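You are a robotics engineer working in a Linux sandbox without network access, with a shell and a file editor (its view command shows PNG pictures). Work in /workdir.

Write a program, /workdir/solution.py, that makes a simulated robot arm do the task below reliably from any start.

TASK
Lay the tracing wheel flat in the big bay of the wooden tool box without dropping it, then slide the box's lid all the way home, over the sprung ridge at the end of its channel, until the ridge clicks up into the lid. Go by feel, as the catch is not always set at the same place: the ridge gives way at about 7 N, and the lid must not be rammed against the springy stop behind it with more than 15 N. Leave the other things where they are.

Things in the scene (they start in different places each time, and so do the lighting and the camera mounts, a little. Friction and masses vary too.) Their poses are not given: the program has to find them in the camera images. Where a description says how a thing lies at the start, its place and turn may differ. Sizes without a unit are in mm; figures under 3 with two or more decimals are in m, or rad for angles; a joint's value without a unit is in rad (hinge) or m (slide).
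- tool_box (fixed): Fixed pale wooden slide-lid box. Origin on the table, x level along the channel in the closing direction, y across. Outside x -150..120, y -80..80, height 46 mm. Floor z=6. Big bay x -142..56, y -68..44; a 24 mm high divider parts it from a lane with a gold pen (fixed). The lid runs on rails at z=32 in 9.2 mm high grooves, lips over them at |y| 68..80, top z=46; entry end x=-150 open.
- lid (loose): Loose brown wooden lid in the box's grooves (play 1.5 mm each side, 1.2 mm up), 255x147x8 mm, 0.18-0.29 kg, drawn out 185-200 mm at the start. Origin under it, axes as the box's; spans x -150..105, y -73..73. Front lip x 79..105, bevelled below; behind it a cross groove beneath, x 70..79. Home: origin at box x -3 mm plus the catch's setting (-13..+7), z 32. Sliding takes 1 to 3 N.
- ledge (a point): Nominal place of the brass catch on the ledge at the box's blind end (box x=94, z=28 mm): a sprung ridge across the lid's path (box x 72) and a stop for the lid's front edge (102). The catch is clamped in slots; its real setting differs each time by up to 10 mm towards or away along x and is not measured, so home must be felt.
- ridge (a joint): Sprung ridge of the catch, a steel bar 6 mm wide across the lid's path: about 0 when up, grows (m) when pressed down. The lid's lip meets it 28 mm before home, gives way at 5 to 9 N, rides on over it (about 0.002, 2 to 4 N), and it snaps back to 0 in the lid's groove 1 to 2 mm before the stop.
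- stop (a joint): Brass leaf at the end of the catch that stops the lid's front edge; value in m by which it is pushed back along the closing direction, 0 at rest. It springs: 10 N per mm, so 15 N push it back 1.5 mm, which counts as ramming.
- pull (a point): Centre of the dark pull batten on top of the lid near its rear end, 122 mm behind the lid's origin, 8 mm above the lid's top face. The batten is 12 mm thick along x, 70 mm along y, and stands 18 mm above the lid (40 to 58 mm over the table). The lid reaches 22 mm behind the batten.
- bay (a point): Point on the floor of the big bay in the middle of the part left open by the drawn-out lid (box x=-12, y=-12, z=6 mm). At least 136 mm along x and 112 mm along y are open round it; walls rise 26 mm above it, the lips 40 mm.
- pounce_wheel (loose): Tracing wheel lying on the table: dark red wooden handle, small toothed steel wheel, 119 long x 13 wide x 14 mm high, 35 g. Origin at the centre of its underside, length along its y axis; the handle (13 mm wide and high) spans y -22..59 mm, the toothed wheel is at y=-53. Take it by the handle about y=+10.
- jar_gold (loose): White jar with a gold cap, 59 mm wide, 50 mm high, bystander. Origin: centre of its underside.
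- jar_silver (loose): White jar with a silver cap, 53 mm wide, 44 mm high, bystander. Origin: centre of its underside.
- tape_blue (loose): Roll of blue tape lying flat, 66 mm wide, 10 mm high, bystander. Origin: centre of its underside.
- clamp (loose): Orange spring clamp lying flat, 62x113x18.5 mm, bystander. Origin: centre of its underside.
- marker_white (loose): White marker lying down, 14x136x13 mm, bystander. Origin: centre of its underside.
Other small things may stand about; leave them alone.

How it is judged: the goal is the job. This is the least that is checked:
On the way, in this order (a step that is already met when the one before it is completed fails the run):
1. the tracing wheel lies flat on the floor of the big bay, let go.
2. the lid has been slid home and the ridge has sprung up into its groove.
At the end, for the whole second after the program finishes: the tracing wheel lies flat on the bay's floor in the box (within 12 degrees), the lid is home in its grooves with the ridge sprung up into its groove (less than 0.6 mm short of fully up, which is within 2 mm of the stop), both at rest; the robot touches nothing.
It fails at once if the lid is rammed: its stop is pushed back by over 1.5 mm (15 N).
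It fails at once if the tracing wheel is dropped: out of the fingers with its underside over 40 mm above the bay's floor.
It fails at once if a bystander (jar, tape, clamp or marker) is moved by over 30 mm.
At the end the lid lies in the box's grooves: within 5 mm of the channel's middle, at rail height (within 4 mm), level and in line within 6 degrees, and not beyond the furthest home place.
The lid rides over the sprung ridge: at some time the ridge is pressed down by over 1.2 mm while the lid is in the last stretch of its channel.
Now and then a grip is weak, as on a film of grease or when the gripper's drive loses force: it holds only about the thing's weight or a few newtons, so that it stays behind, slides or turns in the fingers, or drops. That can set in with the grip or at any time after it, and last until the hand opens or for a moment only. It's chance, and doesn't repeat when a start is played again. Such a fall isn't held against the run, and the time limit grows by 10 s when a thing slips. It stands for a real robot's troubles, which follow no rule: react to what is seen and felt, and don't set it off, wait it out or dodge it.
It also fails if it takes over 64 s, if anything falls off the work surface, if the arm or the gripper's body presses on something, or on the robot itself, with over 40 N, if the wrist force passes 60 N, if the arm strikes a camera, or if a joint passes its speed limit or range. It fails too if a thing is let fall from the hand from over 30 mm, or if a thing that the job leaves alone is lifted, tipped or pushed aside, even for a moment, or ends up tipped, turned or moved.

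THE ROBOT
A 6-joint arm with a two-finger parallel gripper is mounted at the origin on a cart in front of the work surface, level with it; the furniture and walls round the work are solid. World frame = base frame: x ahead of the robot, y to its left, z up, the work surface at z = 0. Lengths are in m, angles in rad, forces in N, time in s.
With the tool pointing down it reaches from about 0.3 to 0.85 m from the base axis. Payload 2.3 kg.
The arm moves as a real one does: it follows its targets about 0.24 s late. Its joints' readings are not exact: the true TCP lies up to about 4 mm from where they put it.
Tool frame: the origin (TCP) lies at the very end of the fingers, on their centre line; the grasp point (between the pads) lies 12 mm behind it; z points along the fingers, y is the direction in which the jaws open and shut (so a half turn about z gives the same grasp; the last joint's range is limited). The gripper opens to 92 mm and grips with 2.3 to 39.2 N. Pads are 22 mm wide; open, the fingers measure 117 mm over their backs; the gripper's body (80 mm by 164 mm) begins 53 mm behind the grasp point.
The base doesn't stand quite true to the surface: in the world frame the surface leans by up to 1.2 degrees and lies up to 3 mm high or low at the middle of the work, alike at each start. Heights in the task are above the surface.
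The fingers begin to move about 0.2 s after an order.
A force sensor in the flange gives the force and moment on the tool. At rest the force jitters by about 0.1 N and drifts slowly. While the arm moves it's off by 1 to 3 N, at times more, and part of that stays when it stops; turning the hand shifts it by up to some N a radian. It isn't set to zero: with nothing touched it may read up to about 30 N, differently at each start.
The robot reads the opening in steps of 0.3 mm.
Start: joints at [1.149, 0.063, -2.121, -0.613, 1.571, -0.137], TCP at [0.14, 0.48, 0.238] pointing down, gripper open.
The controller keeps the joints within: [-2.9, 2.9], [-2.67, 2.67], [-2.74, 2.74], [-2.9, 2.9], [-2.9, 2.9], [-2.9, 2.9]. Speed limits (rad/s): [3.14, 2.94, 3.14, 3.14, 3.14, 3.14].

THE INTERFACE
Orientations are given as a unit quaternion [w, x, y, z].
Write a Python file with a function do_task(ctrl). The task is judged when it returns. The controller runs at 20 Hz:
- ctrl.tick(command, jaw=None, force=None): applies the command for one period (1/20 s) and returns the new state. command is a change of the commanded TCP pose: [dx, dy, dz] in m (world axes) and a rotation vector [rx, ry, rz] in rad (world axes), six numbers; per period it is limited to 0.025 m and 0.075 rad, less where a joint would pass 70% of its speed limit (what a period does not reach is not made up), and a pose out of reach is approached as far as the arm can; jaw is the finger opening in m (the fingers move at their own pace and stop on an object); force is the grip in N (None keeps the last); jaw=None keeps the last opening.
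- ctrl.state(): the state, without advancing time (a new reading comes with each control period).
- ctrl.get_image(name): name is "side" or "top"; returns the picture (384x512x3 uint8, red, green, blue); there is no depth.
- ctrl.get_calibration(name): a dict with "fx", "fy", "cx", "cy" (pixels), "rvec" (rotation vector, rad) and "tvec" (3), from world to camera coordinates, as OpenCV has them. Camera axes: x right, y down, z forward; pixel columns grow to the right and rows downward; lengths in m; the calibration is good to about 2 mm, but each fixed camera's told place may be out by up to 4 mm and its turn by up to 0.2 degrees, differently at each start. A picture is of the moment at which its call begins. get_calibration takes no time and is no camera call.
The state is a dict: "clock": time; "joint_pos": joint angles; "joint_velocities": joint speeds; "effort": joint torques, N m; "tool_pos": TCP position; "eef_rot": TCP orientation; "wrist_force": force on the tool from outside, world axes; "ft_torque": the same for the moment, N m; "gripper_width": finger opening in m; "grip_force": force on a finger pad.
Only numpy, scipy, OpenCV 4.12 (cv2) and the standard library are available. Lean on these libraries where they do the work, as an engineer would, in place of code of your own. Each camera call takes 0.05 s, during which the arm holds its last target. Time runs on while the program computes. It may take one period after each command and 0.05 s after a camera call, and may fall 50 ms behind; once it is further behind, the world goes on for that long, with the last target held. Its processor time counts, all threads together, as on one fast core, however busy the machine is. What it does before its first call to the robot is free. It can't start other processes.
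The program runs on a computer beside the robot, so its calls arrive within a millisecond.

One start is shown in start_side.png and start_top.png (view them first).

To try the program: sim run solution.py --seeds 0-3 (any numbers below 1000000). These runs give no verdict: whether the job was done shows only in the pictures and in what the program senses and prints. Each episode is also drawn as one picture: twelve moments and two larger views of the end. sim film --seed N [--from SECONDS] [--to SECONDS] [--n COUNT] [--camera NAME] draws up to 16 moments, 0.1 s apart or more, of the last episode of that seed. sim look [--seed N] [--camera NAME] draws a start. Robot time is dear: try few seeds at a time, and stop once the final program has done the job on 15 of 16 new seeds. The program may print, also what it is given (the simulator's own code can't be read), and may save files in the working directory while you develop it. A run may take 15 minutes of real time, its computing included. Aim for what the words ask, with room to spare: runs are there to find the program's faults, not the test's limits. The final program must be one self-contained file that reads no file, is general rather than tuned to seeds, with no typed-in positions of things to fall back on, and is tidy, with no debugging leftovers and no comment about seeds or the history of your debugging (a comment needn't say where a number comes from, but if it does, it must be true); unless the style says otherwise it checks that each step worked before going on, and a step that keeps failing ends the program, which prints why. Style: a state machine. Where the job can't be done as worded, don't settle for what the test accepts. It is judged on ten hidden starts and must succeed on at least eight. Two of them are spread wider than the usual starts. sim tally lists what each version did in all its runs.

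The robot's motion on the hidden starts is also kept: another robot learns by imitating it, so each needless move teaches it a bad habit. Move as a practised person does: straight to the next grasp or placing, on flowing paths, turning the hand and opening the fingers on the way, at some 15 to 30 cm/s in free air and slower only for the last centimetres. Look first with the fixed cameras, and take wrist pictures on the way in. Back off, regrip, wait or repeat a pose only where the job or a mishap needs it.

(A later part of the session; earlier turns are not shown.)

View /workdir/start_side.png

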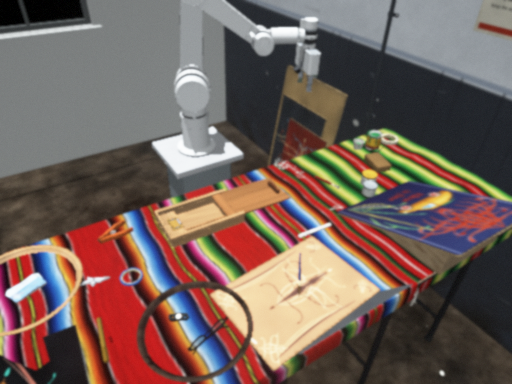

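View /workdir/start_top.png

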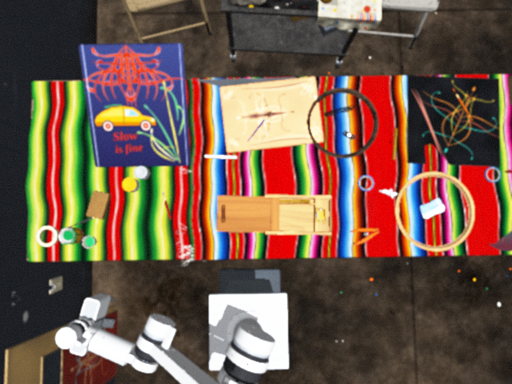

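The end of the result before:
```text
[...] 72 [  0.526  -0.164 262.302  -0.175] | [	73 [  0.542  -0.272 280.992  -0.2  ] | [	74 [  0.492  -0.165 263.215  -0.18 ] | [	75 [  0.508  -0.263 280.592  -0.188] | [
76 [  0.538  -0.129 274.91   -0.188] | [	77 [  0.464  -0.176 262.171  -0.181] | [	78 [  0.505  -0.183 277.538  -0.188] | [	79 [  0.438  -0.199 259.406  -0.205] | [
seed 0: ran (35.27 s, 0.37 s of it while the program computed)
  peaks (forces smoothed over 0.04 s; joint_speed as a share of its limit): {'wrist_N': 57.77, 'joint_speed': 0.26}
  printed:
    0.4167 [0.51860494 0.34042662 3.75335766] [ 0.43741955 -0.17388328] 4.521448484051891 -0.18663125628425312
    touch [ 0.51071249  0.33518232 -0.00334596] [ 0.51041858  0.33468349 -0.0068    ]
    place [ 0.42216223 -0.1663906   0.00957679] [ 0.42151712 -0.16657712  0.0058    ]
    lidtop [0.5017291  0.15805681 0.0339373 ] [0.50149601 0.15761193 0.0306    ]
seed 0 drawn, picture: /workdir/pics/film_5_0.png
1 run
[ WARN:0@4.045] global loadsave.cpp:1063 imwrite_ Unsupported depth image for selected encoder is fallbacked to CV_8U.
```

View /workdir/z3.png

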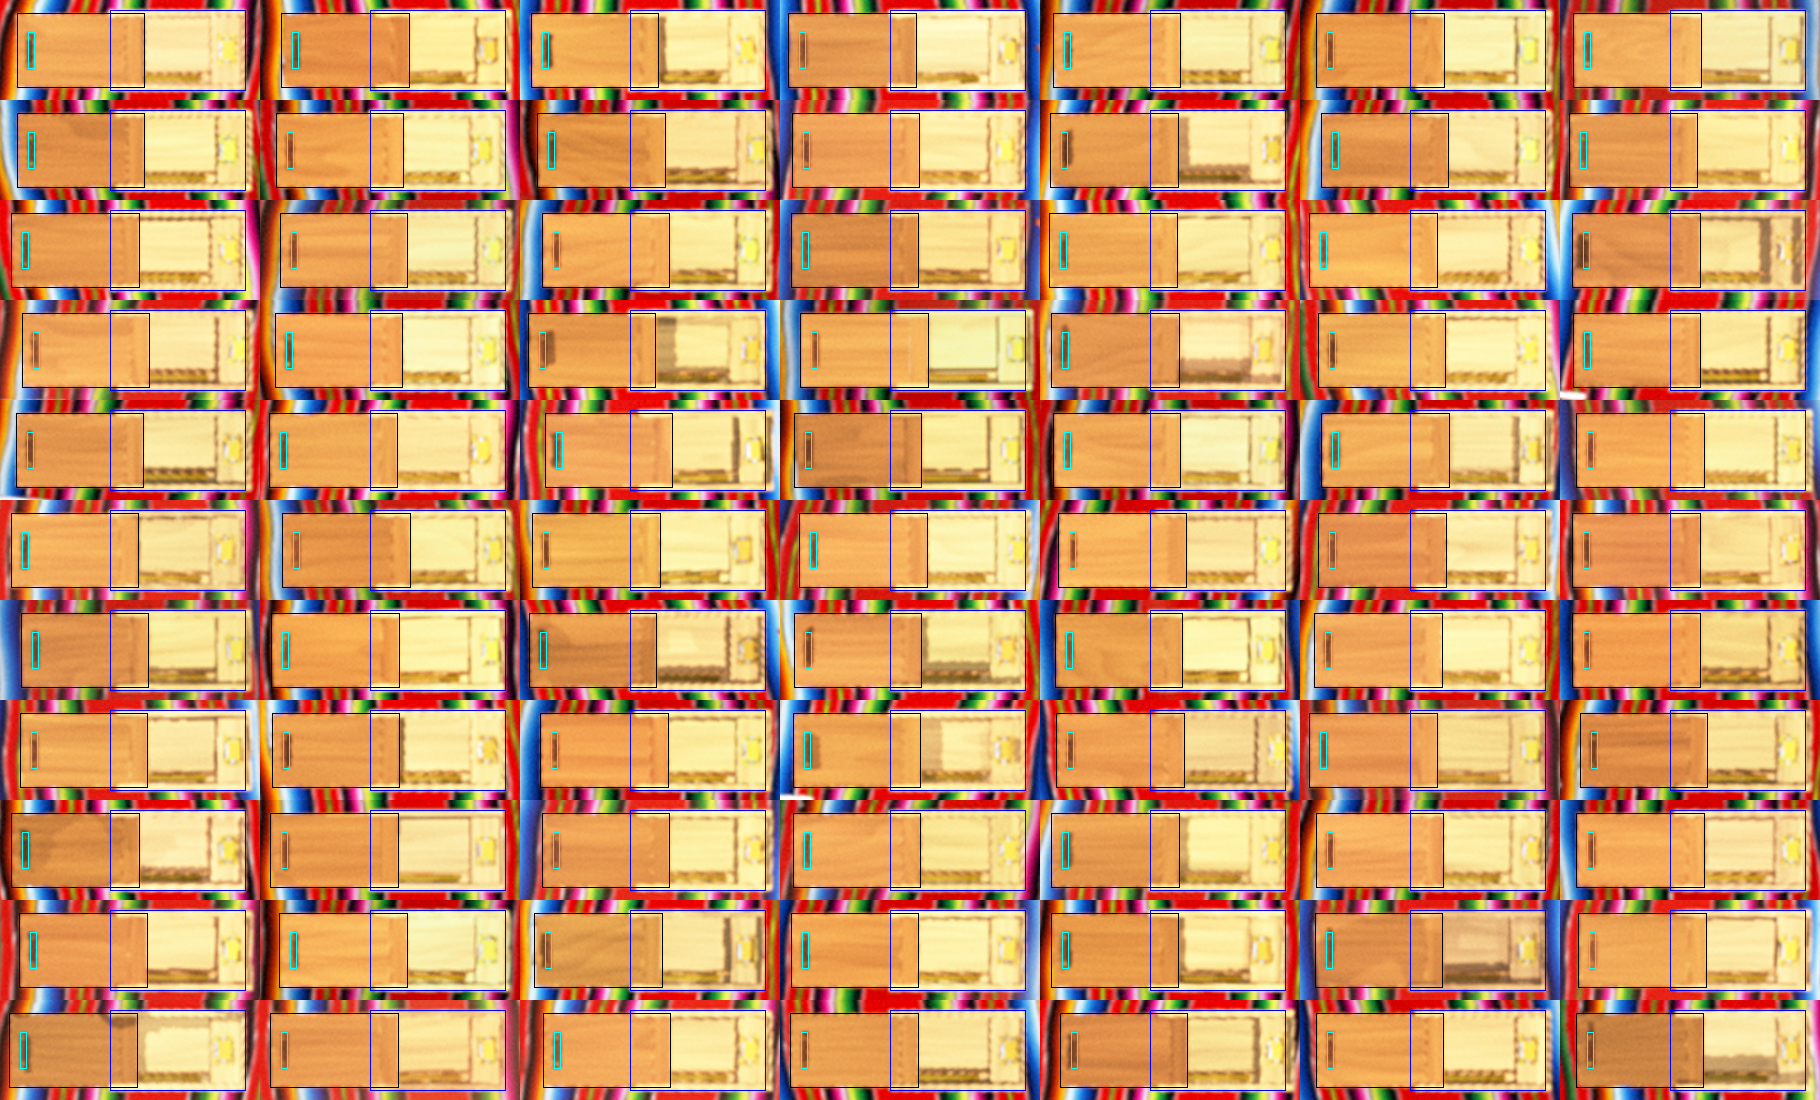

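```bash
cd /workdir; python3 -c "import matplotlib" ; cat > pl.py <<'E'
import pickle,numpy as np
np.set_printoptions(suppress=True,linewidth=200,precision=2)
log,ims,(o,yaw,lid),w,cal=pickle.load(open('data/exp.pkl','rb'))
d=np.array([np.cos(yaw),np.sin(yaw)]);n=np.array([-d[1],d[0]])
f0=log[0][3]['wrist_force']
for i,(tag,p,y,st) in enumerate(log):
    q=st['tool_pos'];f=st['wrist_force']-f0
    L=lambda p:np.array([(p[:2]-o)@d+.139,(p[:2]-o)@n,p[2]])*1e3
    if tag in('app','carry','tolid') and i%3:continue
    print(tag,round(st['clock'],2),L(p),L(q),np.array([f[:2]@d,f[:2]@n,f[2]]),round(st['gripper_width']*1e3,1),round(st['grip_force'],1))
E
python3 pl.py > log.txt; grep -v -e ^feel -e ^push -e ^end log.txt
```

```bash
cd /workdir; grep -e ^feel -e ^push -e ^end log.txt
```

View /workdir/pics/film_5_0.png

```text
app 0.47 [-445.89 -415.02  237.63] [-446.02 -415.75  237.91] [0. 0. 0.] 91.9 0.0
app 0.62 [-444.01 -404.8   233.49] [-446.24 -415.36  238.15] [ 0.05 -0.16 -0.32] 91.9 0.0
app 0.77 [-440.19 -384.02  225.1 ] [-445.7  -408.89  236.96] [-0.06 -2.04  1.25] 77.5 0.0
app 0.92 [-434.8  -354.67  213.24] [-442.63 -392.9   229.86] [ 0.38 -0.34 -1.3 ] 58.2 0.0
app 1.07 [-428.19 -318.72  198.72] [-438.17 -368.06  219.34] [-1.47 -0.4  -0.03] 46.7 0.0
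app 1.22 [-420.73 -278.15  182.33] [-432.53 -336.07  206.47] [-0.98  2.02 -1.35] 45.9 0.0
app 1.37 [-412.79 -234.94  164.88] [-425.78 -298.5   191.24] [-2.61  0.39 -1.46] 45.9 0.0
app 1.52 [-404.73 -191.08  147.15] [-417.4  -257.78  173.56] [-1.35  2.04 -0.3 ] 45.9 0.0
app 1.67 [-396.91 -148.53  129.97] [-409.19 -215.11  155.76] [ 0.57  3.06 -0.07] 45.9 0.0
app 1.82 [-389.7  -109.28  114.11] [-401.32 -172.35  138.47] [-0.09  2.85 -1.48] 45.9 0.0
app 1.97 [-383.45  -75.31  100.39] [-393.6  -131.86  121.85] [ 1.23  5.16 -0.69] 45.9 0.0
app 2.12 [-378.54  -48.59   89.59] [-386.6   -95.46  106.91] [1.59 3.15 0.71] 45.9 0.0
app 2.27 [-375.33  -31.11   82.53] [-380.68  -65.2    94.43] [0.71 3.91 0.47] 45.9 0.0
app 2.42 [-374.18  -24.84   80.  ] [-376.55  -43.     85.58] [ 1.22  5.14 -0.4 ] 45.9 0.0
app 2.57 [-374.18  -24.84   70.94] [-375.27  -30.53   81.98] [1.56 5.56 0.06] 45.9 0.0
app 2.72 [-374.18  -24.84   51.  ] [-375.47  -26.13   77.25] [ 0.33  4.77 -0.82] 45.9 0.0
app 2.87 [-374.18  -24.84   31.06] [-375.25  -25.26   61.41] [2.41 5.25 0.41] 45.9 0.0
app 3.02 [-374.18  -24.84   22.  ] [-374.42  -25.78   40.5 ] [3.34 4.93 0.45] 45.9 0.0
touch 3.07 [-374.18  -24.84   22.  ] [-374.19  -25.97   34.56] [ 1.18  5.48 -0.32] 45.9 0.0
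touch 3.12 [-374.18  -24.84   22.  ] [-374.04  -26.06   29.82] [ 1.49  5.46 -1.07] 45.9 0.0
touch 3.17 [-374.18  -24.84   22.  ] [-373.99  -26.     26.55] [ 1.56  5.03 -1.23] 45.9 0.0
touch 3.22 [-374.18  -24.84   22.  ] [-374.1   -25.76   24.76] [2.03 5.07 0.16] 45.9 0.0
touch 3.27 [-374.18  -24.84   22.  ] [-374.33  -25.37   24.13] [1.52 5.22 0.47] 45.9 0.0
touch 3.32 [-374.18  -24.84   22.  ] [-374.62  -24.95   24.14] [ 2.    5.06 -0.09] 45.9 0.0
touch 3.37 [-374.18  -24.84   22.  ] [-374.86  -24.6    24.34] [ 2.51  4.66 -0.  ] 45.9 0.0
touch 3.42 [-374.18  -24.84   22.  ] [-375.01  -24.39   24.45] [ 1.79  4.53 -0.08] 45.9 0.0
touch 3.47 [-374.18  -24.84   21.4 ] [-375.04  -24.31   24.36] [ 1.47  4.09 -0.06] 45.9 0.0
touch 3.52 [-374.18  -24.84   20.8 ] [-375.02  -24.33   24.11] [ 1.35  4.24 -0.21] 45.9 0.0
touch 3.57 [-374.18  -24.84   20.2 ] [-374.96  -24.39   23.72] [ 1.82  4.39 -0.06] 45.9 0.0
touch 3.62 [-374.18  -24.84   19.6 ] [-374.88  -24.47   23.21] [ 1.97  4.54 -0.91] 45.9 0.0
touch 3.67 [-374.18  -24.84   19.  ] [-374.8   -24.56   22.58] [ 1.73  4.76 -0.53] 45.9 0.0
touch 3.72 [-374.18  -24.84   18.4 ] [-374.76  -24.6    21.93] [ 1.58  4.85 -0.71] 45.9 0.0
touch 3.77 [-374.18  -24.84   17.8 ] [-374.74  -24.62   21.26] [ 1.76  5.05 -0.31] 45.9 0.0
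touch 3.82 [-374.18  -24.84   17.2 ] [-374.71  -24.65   20.58] [ 1.74  5.8  -0.12] 45.9 0.0
touch 3.87 [-374.18  -24.84   16.6 ] [-374.68  -24.68   19.92] [ 1.87  4.99 -0.28] 45.9 0.0
touch 3.92 [-374.18  -24.84   16.  ] [-374.66  -24.72   19.27] [ 1.37  5.01 -0.55] 45.9 0.0
touch 3.97 [-374.18  -24.84   15.4 ] [-374.65  -24.73   18.66] [ 1.58  4.56 -0.33] 45.9 0.0
touch 4.02 [-374.18  -24.84   14.8 ] [-374.64  -24.73   18.06] [0.76 4.28 0.16] 45.9 0.0
touch 4.07 [-374.18  -24.84   14.2 ] [-374.64  -24.73   17.47] [1.   4.67 0.54] 45.9 0.0
touch 4.12 [-374.18  -24.84   13.6 ] [-374.65  -24.72   16.89] [ 1.69  5.43 -0.05] 45.9 0.0
touch 4.17 [-374.18  -24.84   13.  ] [-374.65  -24.72   16.29] [ 1.44  4.89 -0.12] 45.9 0.0
touch 4.22 [-374.18  -24.84   12.4 ] [-374.66  -24.72   15.7 ] [1.17 5.67 0.21] 45.9 0.0
touch 4.27 [-374.18  -24.84   11.8 ] [-374.65  -24.72   15.1 ] [ 1.73  5.78 -0.15] 45.9 0.0
touch 4.32 [-374.18  -24.84   11.2 ] [-374.65  -24.73   14.49] [ 1.25  5.23 -0.69] 45.9 0.0
touch 4.37 [-374.18  -24.84   10.6 ] [-374.65  -24.73   13.89] [ 1.77  4.56 -1.1 ] 45.9 0.0
touch 4.42 [-374.18  -24.84   10.  ] [-374.64  -24.73   13.29] [ 1.32  4.55 -0.73] 45.9 0.0
touch 4.47 [-374.18  -24.84    9.4 ] [-374.64  -24.73   12.68] [ 1.44  5.2  -0.51] 45.9 0.0
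touch 4.52 [-374.18  -24.84    8.8 ] [-374.64  -24.73   12.09] [ 1.83  5.07 -0.05] 45.9 0.0
touch 4.57 [-374.18  -24.84    8.2 ] [-374.65  -24.73   11.49] [ 1.61  5.39 -0.12] 45.9 0.0
touch 4.62 [-374.18  -24.84    7.6 ] [-374.64  -24.73   10.88] [ 1.92  4.55 -0.06] 45.9 0.0
touch 4.67 [-374.18  -24.84    7.  ] [-374.65  -24.72   10.29] [ 2.02  4.7  -0.62] 45.9 0.0
touch 4.72 [-374.18  -24.84    6.4 ] [-374.65  -24.72    9.7 ] [1.57 4.92 0.31] 45.9 0.0
touch 4.77 [-374.18  -24.84    5.8 ] [-374.65  -24.73    9.1 ] [ 2.12  4.77 -0.29] 45.9 0.0
touch 4.82 [-374.18  -24.84    5.2 ] [-374.65  -24.73    8.49] [ 1.66  5.03 -0.39] 45.9 0.0
touch 4.87 [-374.18  -24.84    4.6 ] [-374.65  -24.73    7.89] [ 2.08  4.98 -0.13] 45.9 0.0
touch 4.92 [-374.18  -24.84    4.  ] [-374.64  -24.73    7.29] [ 1.27  5.33 -0.1 ] 45.9 0.0
touch 4.97 [-374.18  -24.84    3.4 ] [-374.65  -24.73    6.69] [ 1.53  4.84 -0.27] 45.9 0.0
touch 5.02 [-374.18  -24.84    2.8 ] [-374.65  -24.72    6.1 ] [ 1.76  4.8  -0.48] 45.9 0.0
touch 5.07 [-374.18  -24.84    2.2 ] [-374.65  -24.73    5.49] [ 1.95  5.28 -0.41] 45.9 0.0
touch 5.12 [-374.18  -24.84    1.6 ] [-374.65  -24.73    4.9 ] [ 1.86  4.56 -0.16] 45.9 0.0
touch 5.17 [-374.18  -24.84    1.  ] [-374.65  -24.73    4.29] [ 2.85  4.54 -0.01] 45.9 0.0
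touch 5.22 [-374.18  -24.84    0.4 ] [-374.65  -24.73    3.69] [2.32 5.06 0.67] 45.9 0.0
touch 5.27 [-374.18  -24.84   -0.2 ] [-374.65  -24.72    3.1 ] [2.28 5.39 0.31] 45.9 0.0
touch 5.32 [-374.18  -24.84   -0.8 ] [-374.64  -24.72    2.49] [ 1.56  5.34 -0.81] 45.9 0.0
touch 5.37 [-374.18  -24.84   -1.4 ] [-374.65  -24.73    1.89] [1.35 5.01 0.16] 45.9 0.0
touch 5.42 [-374.18  -24.84   -2.  ] [-374.65  -24.73    1.29] [ 1.46  4.83 -0.37] 45.9 0.0
touch 5.47 [-374.18  -24.84   -2.6 ] [-374.64  -24.73    0.69] [1.67 4.82 0.13] 45.9 0.0
touch 5.52 [-374.18  -24.84   -3.2 ] [-374.65  -24.73    0.09] [2.27 5.02 0.12] 45.9 0.0
touch 5.57 [-374.18  -24.84   -3.8 ] [-374.64  -24.73   -0.51] [ 2.03  4.99 -0.01] 45.9 0.0
touch 5.62 [-374.18  -24.84   -4.4 ] [-374.65  -24.72   -1.1 ] [1.48 4.5  0.15] 45.9 0.0
touch 5.67 [-374.18  -24.84   -5.  ] [-374.65  -24.72   -1.7 ] [1.6  5.6  0.28] 45.9 0.0
touch 5.72 [-374.18  -24.84   -5.6 ] [-374.64  -24.72   -2.3 ] [ 2.01  5.73 -0.31] 45.9 0.0
touch 5.77 [-374.18  -24.84   -6.2 ] [-374.65  -24.73   -2.91] [ 1.59  5.27 -0.09] 45.9 0.0
touch 5.82 [-374.18  -24.84   -6.8 ] [-374.72  -24.65   -3.35] [5.46 0.77 8.69] 45.9 4.3
touch 5.87 [-374.18  -24.84   -6.8 ] [-374.82  -24.54   -3.51] [13.88 -7.42 22.22] 45.9 11.0
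touch 5.92 [-374.18  -24.84   -6.8 ] [-374.89  -24.48   -3.57] [ 19.05 -12.31  28.62] 45.9 14.1
touch 5.97 [-374.18  -24.84   -6.8 ] [-374.94  -24.43   -3.6 ] [ 21.86 -15.14  32.69] 45.9 16.0
touch 6.02 [-374.18  -24.84   -6.8 ] [-374.97  -24.39   -3.63] [ 24.51 -18.83  37.09] 45.9 18.3
touch 6.07 [-374.18  -24.84   -6.8 ] [-374.99  -24.37   -3.66] [ 26.31 -20.62  39.7 ] 45.9 19.5
touch 6.12 [-374.18  -24.84   -6.8 ] [-375.    -24.36   -3.67] [ 27.47 -21.95  40.74] 45.9 20.2
touch 6.17 [-374.18  -24.84   -6.8 ] [-375.01  -24.35   -3.68] [ 27.96 -22.68  41.9 ] 45.9 20.7
touch 6.22 [-374.18  -24.84   -6.8 ] [-375.01  -24.35   -3.67] [ 28.14 -22.42  41.91] 45.9 20.8
grip 6.27 [-374.18  -24.84   -5.95] [-375.01  -24.35   -3.68] [ 28.55 -22.58  42.26] 45.9 21.0
grip 6.32 [-374.18  -24.84   -4.07] [-375.01  -24.35   -3.68] [ 28.34 -22.52  42.27] 45.9 21.0
grip 6.37 [-374.18  -24.84   -2.2 ] [-375.01  -24.35   -3.68] [ 27.97 -22.22  42.3 ] 45.9 21.0
grip 6.42 [-374.18  -24.84   -1.35] [-375.11  -24.23   -3.55] [13.22 -8.33 21.84] 45.9 11.2
grip 6.47 [-374.18  -24.84   -1.35] [-375.12  -24.21   -3.37] [ 6.71 -1.17  9.82] 45.9 4.9
grip 6.52 [-374.18  -24.84   -1.35] [-375.02  -24.32   -3.21] [1.98 4.41 1.49] 45.9 0.9
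grip 6.57 [-374.18  -24.84   -1.35] [-374.91  -24.44   -2.94] [ 1.91  4.64 -0.64] 45.9 0.0
grip 6.62 [-374.18  -24.84   -1.35] [-374.88  -24.48   -2.51] [ 1.1   4.7  -0.23] 45.9 0.0
grip 6.67 [-374.18  -24.84   -1.35] [-374.93  -24.41   -1.95] [ 1.14  5.25 -0.4 ] 45.9 0.0
grip 6.72 [-374.18  -24.84   -1.35] [-375.    -24.32   -1.44] [ 1.2   5.06 -0.38] 45.9 0.0
grip 6.77 [-374.18  -24.84   -1.35] [-375.05  -24.26   -1.07] [ 1.45  4.73 -0.8 ] 45.9 0.0
grip 6.82 [-374.18  -24.84   -1.35] [-375.08  -24.23   -0.83] [ 1.28  4.61 -0.89] 45.9 0.0
grip 6.87 [-374.18  -24.84   -1.35] [-375.08  -24.23   -0.71] [ 1.06  4.39 -0.83] 45.9 0.0
grip 6.92 [-374.18  -24.84   -1.35] [-375.08  -24.23   -0.64] [ 1.18  4.34 -0.65] 45.9 0.0
grip 6.97 [-374.18  -24.84   -1.35] [-375.06  -24.25   -0.63] [ 1.3   4.28 -0.69] 45.9 0.0
grip 7.02 [-374.18  -24.84   -1.35] [-375.03  -24.29   -0.63] [ 1.22  4.45 -0.82] 45.9 0.0
grip 7.07 [-374.18  -24.84   -1.35] [-374.92  -24.4    -0.69] [ 1.31  4.39 -0.67] 43.1 0.0
grip 7.12 [-374.18  -24.84   -1.35] [-374.83  -24.52   -0.76] [ 1.01  4.44 -0.47] 37.8 0.0
grip 7.17 [-374.18  -24.84   -1.35] [-374.76  -24.6    -0.8 ] [ 0.92  4.57 -0.12] 31.8 0.0
grip 7.22 [-374.18  -24.84   -1.35] [-374.72  -24.65   -0.81] [ 0.92  4.54 -0.52] 25.3 0.0
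grip 7.27 [-374.18  -24.84   -1.35] [-374.72  -24.67   -0.81] [ 0.89  4.46 -0.62] 18.8 0.0
grip 7.32 [-374.18  -24.84   -1.35] [-374.71  -24.66   -0.79] [ 0.83  4.7  -0.5 ] 13.1 25.1
grip 7.37 [-374.18  -24.84   -1.35] [-374.7   -24.66   -0.78] [ 1.    4.84 -0.83] 13.1 25.0
grip 7.42 [-374.18  -24.84   -1.35] [-374.69  -24.67   -0.78] [ 1.17  4.76 -0.86] 13.1 25.0
grip 7.47 [-374.18  -24.84   -1.35] [-374.68  -24.68   -0.78] [ 1.39  5.11 -0.67] 13.1 25.0
grip 7.52 [-374.18  -24.84   -1.35] [-374.67  -24.68   -0.78] [ 1.2   5.17 -0.72] 13.1 25.0
grip 7.57 [-374.18  -24.84   -1.35] [-374.67  -24.68   -0.78] [ 1.17  5.15 -0.6 ] 13.1 25.0
grip 7.62 [-374.18  -24.84   -1.35] [-374.67  -24.69   -0.77] [ 1.04  5.12 -0.58] 13.1 25.0
grip 7.67 [-374.18  -24.84   -1.35] [-374.67  -24.7    -0.78] [ 1.    5.22 -1.  ] 13.1 25.0
grip 7.72 [-374.18  -24.84   -1.35] [-374.67  -24.69   -0.77] [ 0.94  5.4  -0.7 ] 13.1 25.0
grip 7.77 [-374.18  -24.84   -1.35] [-374.67  -24.7    -0.78] [ 1.08  5.3  -0.74] 13.1 25.0
grip 7.82 [-374.18  -24.84   -1.35] [-374.67  -24.7    -0.78] [ 0.84  5.2  -0.71] 13.1 25.0
grip 7.87 [-374.18  -24.84   -1.35] [-374.67  -24.7    -0.78] [ 1.08  5.22 -0.75] 13.1 25.0
grip 7.92 [-374.18  -24.84   -1.35] [-374.66  -24.71   -0.78] [ 0.74  5.11 -0.73] 13.1 25.0
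grip 7.97 [-374.18  -24.84   -1.35] [-374.65  -24.73   -0.8 ] [ 1.12  5.13 -0.27] 13.1 25.0
grip 8.02 [-374.18  -24.84   -1.35] [-374.65  -24.73   -0.79] [ 1.23  5.18 -0.24] 13.1 25.0
carry 8.12 [-374.18  -24.84    3.71] [-374.64  -24.73   -0.79] [ 1.02  5.07 -0.5 ] 13.1 25.0
carry 8.27 [-374.18  -24.84   25.29] [-374.1   -25.42    1.12] [ 1.39  4.96 -1.44] 13.1 25.0
carry 8.42 [-374.18  -24.84   54.05] [-374.06  -25.48   15.42] [ 2.14  4.42 -0.84] 13.1 25.0
carry 8.57 [-374.18  -24.84   79.21] [-374.81  -24.51   41.11] [ 2.11  6.15 -2.05] 13.1 25.0
carry 8.72 [-374.18  -24.84   90.  ] [-375.26  -23.93   67.81] [2.05 5.82 0.4 ] 13.1 25.0
carry 8.97 [-369.29  -24.77   90.  ] [-374.71  -24.56   88.41] [ 2.6   4.64 -0.29] 13.1 25.0
carry 9.12 [-355.41  -24.56   90.  ] [-371.9   -24.3    88.84] [ 1.7   4.81 -0.41] 13.1 25.0
carry 9.27 [-333.71  -24.22   90.  ] [-361.39  -24.76   88.95] [ 0.6   5.54 -0.17] 13.1 25.0
carry 9.42 [-305.37  -23.78   90.  ] [-343.65  -24.26   89.92] [ 1.59  5.11 -0.16] 13.1 25.0
carry 9.57 [-271.55  -23.26   90.  ] [-319.03  -23.6    90.2 ] [ 1.14  5.33 -0.42] 13.1 25.0
carry 9.72 [-233.43  -22.68   90.  ] [-288.33  -22.98   90.17] [ 1.24  4.   -1.72] 13.1 25.0
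carry 9.87 [-192.18  -22.04   90.  ] [-252.72  -22.28   90.22] [ 1.23  4.07 -1.38] 13.1 25.0
carry 10.02 [-148.98  -21.37   90.  ] [-213.35  -21.55   90.26] [-0.51  3.43 -2.23] 13.1 25.0
carry 10.17 [-104.99  -20.7    90.  ] [-171.41  -20.85   90.27] [-0.87  3.53 -1.81] 13.1 25.0
carry 10.32 [-61.4  -20.02  90.  ] [-128.13  -20.21   90.29] [ 1.86  4.22 -0.87] 13.1 25.0
carry 10.47 [-19.37 -19.38  90.  ] [-84.65 -19.65  90.29] [-0.53  5.17 -0.74] 13.1 25.0
carry 10.62 [ 19.93 -18.77  90.  ] [-42.2  -19.14  90.29] [ 1.7   4.47 -0.83] 13.1 25.0
carry 10.77 [ 55.31 -18.23  90.  ] [ -1.83 -18.71  90.29] [ 1.59  2.99 -0.22] 13.1 25.0
carry 10.92 [ 85.61 -17.76  90.  ] [ 35.26 -18.33  90.3 ] [ 0.98  4.96 -1.26] 13.1 25.0
carry 11.07 [109.66 -17.39  90.  ] [ 67.92 -18.5   90.31] [ 0.35  3.94 -1.95] 13.1 25.0
carry 11.22 [126.27 -17.13  90.  ] [ 95.04 -18.33  90.9 ] [ 0.08  1.89 -2.56] 13.1 25.0
carry 11.37 [134.29 -17.01  90.  ] [115.54 -18.07  90.97] [ 1.4   3.16 -0.37] 13.1 25.0
carry 11.62 [134.84 -17.    85.41] [131.44 -17.17  90.72] [ 0.55  2.85 -0.38] 13.1 25.0
carry 11.77 [134.84 -17.    66.68] [133.39 -16.5   88.55] [ 0.77  3.11 -0.28] 13.1 25.0
carry 11.92 [134.84 -17.    44.07] [134.51 -14.74  77.08] [0.2  4.69 0.75] 13.1 25.0
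carry 12.07 [134.84 -17.    29.22] [134.34 -15.74  56.03] [ 0.77  4.13 -0.82] 13.1 25.0
place 12.17 [134.84 -17.    28.  ] [133.9  -17.18  42.13] [ 0.9   3.03 -2.2 ] 13.1 25.0
place 12.22 [134.84 -17.    28.  ] [133.61 -18.1   36.47] [ 1.04  3.16 -0.28] 13.1 25.0
place 12.27 [134.84 -17.    28.  ] [133.35 -18.84  32.26] [ 0.08  2.15 -1.62] 13.1 25.0
place 12.32 [134.84 -17.    28.  ] [133.31 -19.08  29.83] [-0.21  3.39 -1.06] 13.1 25.0
place 12.37 [134.84 -17.    28.  ] [133.5  -18.65  29.03] [ 0.08  3.04 -0.35] 13.1 25.0
place 12.42 [134.84 -17.    28.  ] [133.84 -17.84  29.24] [ 0.2   2.17 -1.03] 13.1 25.0
place 12.47 [134.84 -17.    28.  ] [134.16 -17.03  29.79] [-0.23  3.12 -0.46] 13.1 25.0
place 12.52 [134.84 -17.    28.  ] [134.37 -16.46  30.21] [-0.15  3.83 -0.89] 13.1 25.0
place 12.57 [134.84 -17.    27.4 ] [134.49 -16.2   30.34] [-0.21  3.56 -0.69] 13.1 25.0
place 12.62 [134.84 -17.    26.8 ] [134.53 -16.18  30.19] [ 0.08  3.55 -0.41] 13.1 25.0
place 12.67 [134.84 -17.    26.2 ] [134.53 -16.26  29.86] [ 0.49  3.23 -0.84] 13.1 25.0
place 12.72 [134.84 -17.    25.6 ] [134.5  -16.39  29.36] [ 0.24  3.34 -0.9 ] 13.1 25.0
place 12.77 [134.84 -17.    25.  ] [134.46 -16.54  28.72] [-0.17  3.42 -0.39] 13.1 25.0
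place 12.82 [134.84 -17.    24.4 ] [134.44 -16.64  28.01] [ 0.17  3.59 -0.77] 13.1 25.0
place 12.87 [134.84 -17.    23.8 ] [134.42 -16.72  27.28] [ 0.75  3.4  -0.28] 13.1 25.0
place 12.92 [134.84 -17.    23.2 ] [134.4  -16.77  26.58] [ 1.15  3.35 -0.54] 13.1 25.0
place 12.97 [134.84 -17.    22.6 ] [134.39 -16.83  25.9 ] [1.11 3.83 0.21] 13.1 25.0
place 13.02 [134.84 -17.    22.  ] [134.38 -16.86  25.26] [ 1.    4.22 -0.55] 13.1 25.0
place 13.07 [134.84 -17.    21.4 ] [134.37 -16.89  24.65] [ 0.13  4.1  -0.08] 13.1 25.0
place 13.12 [134.84 -17.    20.8 ] [134.37 -16.89  24.05] [ 0.2   3.27 -0.12] 13.1 25.0
place 13.17 [134.84 -17.    20.2 ] [134.37 -16.89  23.47] [ 0.36  2.99 -0.01] 13.1 25.0
place 13.22 [134.84 -17.    19.6 ] [134.38 -16.88  22.88] [ 0.74  3.41 -0.25] 13.1 25.0
place 13.27 [134.84 -17.    19.  ] [134.38 -16.88  22.29] [ 0.9   2.89 -0.83] 13.1 25.0
place 13.32 [134.84 -17.    18.4 ] [134.38 -16.88  21.69] [ 1.37  3.12 -0.32] 13.1 25.0
place 13.37 [134.84 -17.    17.8 ] [134.38 -16.88  21.09] [ 0.72  2.79 -0.26] 13.1 25.0
place 13.42 [134.84 -17.    17.2 ] [134.37 -16.88  20.49] [ 0.09  2.45 -0.18] 13.1 25.0
place 13.47 [134.84 -17.    16.6 ] [134.38 -16.88  19.89] [ 0.26  2.14 -0.32] 13.1 25.0
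place 13.52 [134.84 -17.    16.  ] [134.38 -16.88  19.29] [-0.21  2.39 -0.03] 13.1 25.0
place 13.57 [134.84 -17.    15.4 ] [134.38 -16.88  18.69] [ 0.4   2.62 -0.48] 13.1 25.0
place 13.62 [134.84 -17.    14.8 ] [134.38 -16.88  18.09] [ 0.6   3.24 -0.75] 13.1 25.0
place 13.67 [134.84 -17.    14.2 ] [134.37 -16.87  17.49] [ 0.65  3.55 -0.57] 13.1 25.0
place 13.72 [134.84 -17.    13.6 ] [134.38 -16.88  16.89] [ 0.53  3.39 -0.81] 13.1 25.0
place 13.77 [134.84 -17.    13.  ] [134.37 -16.87  16.3 ] [ 0.49  3.68 -0.44] 13.1 25.0
place 13.82 [134.84 -17.    12.4 ] [134.38 -16.88  15.69] [ 0.78  3.52 -0.44] 13.1 25.0
place 13.87 [134.84 -17.    11.8 ] [134.38 -16.88  15.09] [0.25 2.77 0.16] 13.1 25.0
place 13.92 [134.84 -17.    11.2 ] [134.37 -16.87  14.49] [ 0.67  2.63 -0.29] 13.1 25.0
place 13.97 [134.84 -17.    10.6 ] [134.37 -16.88  13.9 ] [0.44 2.12 0.32] 13.1 25.0
place 14.02 [134.84 -17.    10.  ] [134.38 -16.88  13.29] [ 0.19  2.97 -0.28] 13.1 25.0
place 14.07 [134.84 -17.     9.4 ] [134.38 -16.87  12.7 ] [-0.09  2.92 -0.18] 13.1 25.0
place 14.12 [134.84 -17.     8.8 ] [134.38 -16.88  12.09] [ 0.5   3.29 -0.06] 13.1 25.0
place 14.17 [134.84 -17.     8.2 ] [134.37 -16.88  11.49] [0.1  3.1  0.19] 13.1 25.0
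place 14.22 [134.84 -17.     7.6 ] [134.38 -16.88  10.89] [ 0.62  3.17 -0.3 ] 13.1 25.0
place 14.27 [134.84 -17.     7.  ] [134.38 -16.87  10.3 ] [ 0.9   2.76 -0.27] 13.1 25.0
place 14.32 [134.84 -17.     6.4 ] [134.38 -16.87   9.7 ] [0.52 2.79 0.41] 13.1 25.0
place 14.37 [134.84 -17.     5.8 ] [134.54 -16.4    9.58] [0.08 1.66 7.46] 13.1 25.0
place 14.42 [134.84 -17.     7.94] [134.74 -15.83   9.55] [ 0.08  1.51 11.99] 13.1 25.0
place 14.47 [134.84 -17.    10.08] [134.93 -15.29   9.53] [ 0.22  0.97 15.19] 13.1 25.1
place 14.52 [134.84 -17.    10.08] [135.04 -15.03   9.53] [ 0.06  0.67 14.72] 13.1 25.1
place 14.57 [134.84 -17.    10.08] [135.02 -15.05   9.61] [1.29 4.14 5.15] 13.1 25.0
place 14.62 [134.84 -17.    10.08] [134.91 -15.34   9.62] [1.05 3.76 1.38] 13.1 25.0
place 14.67 [134.84 -17.    10.08] [134.82 -15.61   9.71] [ 0.45  3.54 -0.54] 13.1 25.0
place 14.72 [134.84 -17.    10.08] [134.78 -15.73  10.  ] [ 0.58  3.26 -0.56] 15.9 0.0
place 14.77 [134.84 -17.    10.08] [134.74 -15.85  10.33] [ 0.17  3.51 -0.33] 21.1 0.0
place 14.82 [134.84 -17.    10.08] [134.66 -16.08  10.51] [ 0.53  3.32 -0.39] 27.1 0.0
place 14.87 [134.84 -17.    10.08] [134.58 -16.31  10.57] [ 0.67  3.3  -0.66] 31.6 0.0
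place 14.92 [134.84 -17.    10.08] [134.51 -16.49  10.58] [ 0.96  3.88 -0.69] 33.1 0.0
place 14.97 [134.84 -17.    10.08] [134.47 -16.61  10.57] [ 0.65  3.48 -0.31] 33.7 0.0
place 15.02 [134.84 -17.    10.08] [134.45 -16.69  10.54] [ 0.68  3.32 -0.59] 33.9 0.0
place 15.07 [134.84 -17.    10.08] [134.43 -16.73  10.54] [ 0.55  3.37 -0.42] 33.9 0.0
place 15.12 [134.84 -17.    10.08] [134.42 -16.77  10.54] [ 0.67  3.4  -0.38] 33.9 0.0
place 15.17 [134.84 -17.    10.08] [134.4  -16.79  10.55] [ 0.71  3.05 -0.23] 33.9 0.0
place 15.22 [134.84 -17.    10.08] [134.4  -16.81  10.57] [ 0.76  3.38 -0.31] 33.9 0.0
place 15.27 [134.84 -17.    10.08] [134.39 -16.83  10.59] [ 0.84  3.41 -0.17] 33.9 0.0
tolid 15.37 [134.84 -17.    16.  ] [134.38 -16.87  10.6 ] [ 0.8   3.29 -0.51] 33.9 0.0
tolid 15.52 [134.84 -17.    40.14] [134.01 -17.96  12.78] [ 1.34  2.67 -1.  ] 33.9 0.0
tolid 15.67 [134.84 -17.    69.28] [133.93 -18.18  28.3 ] [ 0.34  4.45 -1.83] 33.9 0.0
tolid 15.82 [134.84 -17.    88.43] [134.47 -16.61  55.02] [ 0.47  3.53 -0.53] 33.9 0.0
tolid 15.97 [130.6  -16.78  90.  ] [134.63 -16.11  79.12] [-0.18  3.5  -0.89] 33.9 0.0
tolid 16.12 [110.14 -15.74  90.  ] [132.65 -16.12  89.14] [0.98 3.38 0.08] 31.1 0.0
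tolid 16.27 [ 76.35 -14.02  90.  ] [118.62 -15.54  89.12] [ 1.71  3.96 -0.57] 13.3 0.0
tolid 16.42 [ 33.22 -11.82  90.  ] [ 91.44 -14.46  88.91] [2.72 1.49 0.07] 0.8 0.0
tolid 16.57 [-15.24  -9.35  90.  ] [ 53.97 -13.12  88.78] [ 0.45  1.51 -0.46] 0.5 0.0
tolid 16.72 [-65.04  -6.81  90.  ] [  9.47 -10.84  89.08] [-1.14  1.11 -1.19] 0.5 0.0
tolid 16.87 [-112.17   -4.41   90.  ] [-38.43  -8.    89.11] [1.1  2.5  0.29] 0.5 0.0
tolid 17.02 [-152.64   -2.34   90.  ] [-85.95  -5.54  89.03] [-0.34 -0.1   0.43] 0.5 0.0
tolid 17.17 [-182.43   -0.83   90.  ] [-129.21   -3.47   89.  ] [-0.83 -0.35  0.73] 0.5 0.0
tolid 17.32 [-197.54   -0.06   90.  ] [-164.2    -2.01   88.98] [-0.18 -1.02 -0.63] 0.5 0.0
tolid 17.57 [-198.63    0.     86.88] [-193.55   -0.62   89.59] [-1.54 -1.4  -2.2 ] 0.5 0.0
tolid 17.72 [-198.63    0.     75.  ] [-196.91   -0.42   88.44] [-1.02 -2.11 -0.2 ] 0.5 0.0
tolid 17.87 [-198.63    0.     63.12] [-198.19    0.32   80.9 ] [-0.45 -0.71 -0.27] 0.5 0.0
lidtop 18.02 [-198.63    0.     60.  ] [-198.65    0.22   68.84] [-0.46 -1.3  -0.59] 0.5 0.0
lidtop 18.07 [-198.63    0.     60.  ] [-198.71    0.09   65.57] [-1.35 -1.28 -0.11] 0.5 0.0
lidtop 18.12 [-198.63    0.     60.  ] [-198.73   -0.09   63.2 ] [-0.55 -0.61 -0.75] 0.5 0.0
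lidtop 18.17 [-198.63    0.     60.  ] [-198.76   -0.2    61.83] [-0.35 -0.74 -1.08] 0.5 0.0
lidtop 18.22 [-198.63    0.     60.  ] [-198.85   -0.13   61.31] [ 0.54 -1.44 -0.72] 0.5 0.0
lidtop 18.27 [-198.63    0.     60.  ] [-198.99    0.07   61.34] [ 0.15 -1.26 -0.73] 0.5 0.0
lidtop 18.32 [-198.63    0.     60.  ] [-199.13    0.32   61.55] [ 0.64 -0.73 -0.39] 0.5 0.0
lidtop 18.37 [-198.63    0.     60.  ] [-199.23    0.49   61.72] [ 0.82 -1.   -0.07] 0.5 0.0
lidtop 18.42 [-198.63    0.     59.4 ] [-199.28    0.56   61.73] [ 0.59 -0.95 -0.23] 0.5 0.0
lidtop 18.47 [-198.63    0.     58.8 ] [-199.27    0.55   61.59] [ 0.55 -0.6  -0.24] 0.5 0.0
lidtop 18.52 [-198.63    0.     58.2 ] [-199.25    0.52   61.36] [ 0.52 -0.8   0.21] 0.5 0.0
lidtop 18.57 [-198.63    0.     57.6 ] [-199.23    0.46   60.97] [-0.07 -0.91  0.45] 0.5 0.0
lidtop 18.62 [-198.63    0.     57.  ] [-199.21    0.39   60.46] [-0.13 -1.4  -0.17] 0.5 0.0
lidtop 18.67 [-198.63    0.     56.4 ] [-199.17    0.31   59.83] [-0.17 -1.36 -0.67] 0.5 0.0
lidtop 18.72 [-198.63    0.     55.8 ] [-199.14    0.24   59.17] [-0.   -1.48 -0.19] 0.5 0.0
lidtop 18.77 [-198.63    0.     55.2 ] [-199.12    0.18   58.48] [-0.24 -1.22 -0.27] 0.5 0.0
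lidtop 18.82 [-198.63    0.     54.6 ] [-199.1     0.13   57.83] [-0.88 -1.32 -0.27] 0.5 0.0
lidtop 18.87 [-198.63    0.     54.  ] [-199.1    0.1   57.2] [-0.09 -0.71 -0.19] 0.5 0.0
lidtop 18.92 [-198.63    0.     53.4 ] [-199.09    0.1    56.6 ] [ 0.02 -0.11 -0.07] 0.5 0.0
lidtop 18.97 [-198.63    0.     52.8 ] [-199.09    0.11   56.03] [ 0.02 -0.5  -0.28] 0.5 0.0
lidtop 19.02 [-198.63    0.     52.2 ] [-199.09    0.1    55.44] [ 0.55 -0.55 -0.36] 0.5 0.0
lidtop 19.07 [-198.63    0.     51.6 ] [-199.1     0.11   54.86] [ 0.39 -0.75 -0.25] 0.5 0.0
lidtop 19.12 [-198.63    0.     51.  ] [-199.09    0.11   54.27] [-0.49 -0.75  0.46] 0.5 0.0
lidtop 19.17 [-198.63    0.     50.4 ] [-199.1     0.11   53.67] [-0.61 -0.84  0.05] 0.5 0.0
lidtop 19.22 [-198.63    0.     49.8 ] [-199.09    0.1    53.07] [-0.99 -1.1   0.33] 0.5 0.0
lidtop 19.27 [-198.63    0.     49.2 ] [-199.09    0.08   52.47] [-0.45 -1.24 -0.33] 0.5 0.0
lidtop 19.32 [-198.63    0.     48.6 ] [-199.08    0.07   51.86] [-0.05 -1.36 -0.5 ] 0.5 0.0
lidtop 19.37 [-198.63    0.     48.  ] [-199.08    0.05   51.25] [ 0.46 -1.64 -1.02] 0.5 0.0
lidtop 19.42 [-198.63    0.     47.4 ] [-199.07    0.05   50.65] [-0.1  -1.04 -0.33] 0.5 0.0
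lidtop 19.47 [-198.63    0.     46.8 ] [-199.06    0.03   50.03] [-0.21 -1.15 -0.11] 0.5 0.0
lidtop 19.52 [-198.63    0.     46.2 ] [-199.05    0.01   49.42] [-0.48 -0.56  0.39] 0.5 0.0
lidtop 19.57 [-198.63    0.     45.6 ] [-199.05   -0.02   48.81] [-0.58 -0.24  0.31] 0.5 0.0
lidtop 19.62 [-198.63    0.     45.  ] [-199.03   -0.04   48.2 ] [-1.04 -0.35  0.31] 0.5 0.0
lidtop 19.67 [-198.63    0.     44.4 ] [-199.03   -0.07   47.58] [-1.03 -1.23  0.23] 0.5 0.0
lidtop 19.72 [-198.63    0.     43.8 ] [-199.02   -0.1    46.96] [-0.21 -1.18  0.6 ] 0.5 0.0
lidtop 19.77 [-198.63    0.     43.2 ] [-199.01   -0.13   46.34] [-0.34 -0.81  0.31] 0.5 0.0
lidtop 19.82 [-198.63    0.     42.6 ] [-199.     -0.15   45.73] [ 0.28 -1.14  0.37] 0.5 0.0
lidtop 19.87 [-198.63    0.     42.  ] [-198.98   -0.18   45.11] [ 0.33 -1.21 -0.42] 0.5 0.0
lidtop 19.92 [-198.63    0.     41.4 ] [-198.97   -0.22   44.48] [ 0.01 -0.67  0.3 ] 0.5 0.0
lidtop 19.97 [-198.63    0.     40.8 ] [-198.96   -0.26   43.86] [-0.04 -0.96  0.47] 0.5 0.0
lidtop 20.02 [-198.63    0.     40.2 ] [-198.94   -0.3    43.24] [-0.66 -1.13 -0.29] 0.5 0.0
lidtop 20.07 [-198.63    0.     39.6 ] [-198.92   -0.33   42.62] [-0.83 -0.58 -0.14] 0.5 0.0
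lidtop 20.12 [-198.63    0.     39.  ] [-198.91   -0.38   41.99] [-0.66 -1.08  0.14] 0.5 0.0
lidtop 20.17 [-198.63    0.     38.4 ] [-198.9    -0.42   41.36] [-0.25 -0.87  0.23] 0.5 0.0
lidtop 20.22 [-198.63    0.     37.8 ] [-198.91   -0.36   40.8 ] [ 0.03 -1.29  0.07] 0.5 0.0
lidtop 20.27 [-198.63    0.     37.2 ] [-198.97   -0.23   40.28] [ 0.07 -0.79 -0.42] 0.5 0.0
lidtop 20.32 [-198.63    0.     36.6 ] [-199.01   -0.11   39.75] [-0.06 -0.61  0.12] 0.5 0.0
lidtop 20.37 [-198.63    0.     36.  ] [-199.05   -0.01   39.22] [ 0.86 -1.11  0.35] 0.5 0.0
lidtop 20.42 [-198.63    0.     35.4 ] [-199.06    0.02   38.63] [ 0.05 -0.48 -0.06] 0.5 0.0
lidtop 20.47 [-198.63    0.     34.8 ] [-199.07    0.04   38.05] [ 0.04 -0.34 -0.25] 0.5 0.0
lidtop 20.52 [-198.63    0.     34.2 ] [-199.08    0.05   37.46] [-0.   -0.7  -0.08] 0.5 0.0
lidtop 20.57 [-198.63    0.     33.6 ] [-199.07    0.05   36.85] [-0.27 -0.46 -0.19] 0.5 0.0
lidtop 20.62 [-198.63    0.     33.  ] [-199.08    0.06   36.26] [-0.52 -0.27 -0.39] 0.5 0.0
lidtop 20.67 [-198.63    0.     32.4 ] [-199.08    0.07   35.66] [-0.57 -0.36 -0.63] 0.5 0.0
lidtop 20.72 [-198.63    0.     31.8 ] [-199.09    0.09   35.08] [-0.48 -0.59 -0.35] 0.5 0.0
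lidtop 20.77 [-198.63    0.     31.2 ] [-199.09    0.1    34.49] [-0.52 -1.29  0.26] 0.5 0.0
lidtop 20.82 [-198.63    0.     30.6 ] [-199.11    0.14   33.94] [ 0.3  -2.17  2.62] 0.5 1.2
lidtop 20.87 [-198.63    0.     31.51] [-199.19    0.37   33.6 ] [ 0.76 -3.17  5.95] 0.5 2.9
lidtop 20.92 [-198.63    0.     33.8 ] [-199.29    0.65   33.38] [ 1.04 -4.91  8.06] 0.5 4.3
lidtop 20.97 [-198.63    0.     36.77] [-199.35    0.83   33.23] [ 1.37 -5.01  9.95] 0.5 5.2
lidtop 21.02 [-198.63    0.     39.74] [-199.37    0.88   33.32] [ 0.59 -4.46  8.03] 0.5 4.1
lidtop 21.07 [-198.63    0.     42.02] [-199.37    0.88   33.78] [-0.18 -1.05  2.8 ] 0.5 1.5
lidtop 21.12 [-198.63    0.     42.94] [-199.22    0.5    34.51] [-0.47 -1.02 -0.77] 0.5 0.0
lidtop 21.17 [-198.63    0.     42.94] [-199.18    0.39   36.11] [-0.41 -0.84 -0.09] 0.5 0.0
lidtop 21.22 [-198.63    0.     42.94] [-199.34    0.81   38.57] [-0.05  0.35  0.34] 0.5 0.0
lidtop 21.27 [-198.63    0.     42.94] [-199.52    1.29   41.02] [-0.51 -0.34 -0.29] 0.5 0.0
lidtop 21.32 [-198.63    0.     42.94] [-199.6     1.49   42.75] [-1.2  -1.97 -0.75] 0.5 0.0
lidtop 21.37 [-198.63    0.     42.94] [-199.56    1.38   43.6 ] [-0.43 -1.17  0.35] 0.5 0.0
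lidtop 21.42 [-198.63    0.     42.94] [-199.43    1.05   43.75] [-0.88 -0.71  0.02] 0.5 0.0
lidtop 21.47 [-198.63    0.     42.94] [-199.28    0.67   43.53] [-0.37 -1.24 -1.  ] 0.5 0.0
lidtop 21.52 [-198.63    0.     42.94] [-199.17    0.37   43.27] [-0.62 -0.98 -0.83] 0.5 0.0
lidtop 21.57 [-198.63    0.     42.94] [-199.1     0.2    43.12] [-0.92 -0.6  -1.31] 0.5 0.0
lidtop 21.62 [-198.63    0.     42.94] [-199.06    0.1    43.03] [-0.62 -0.71 -1.11] 0.5 0.0
Traceback (most recent call last):
  File "<string>", line 1, in <module>
    import matplotlib
ModuleNotFoundError: No module named 'matplotlib'
```

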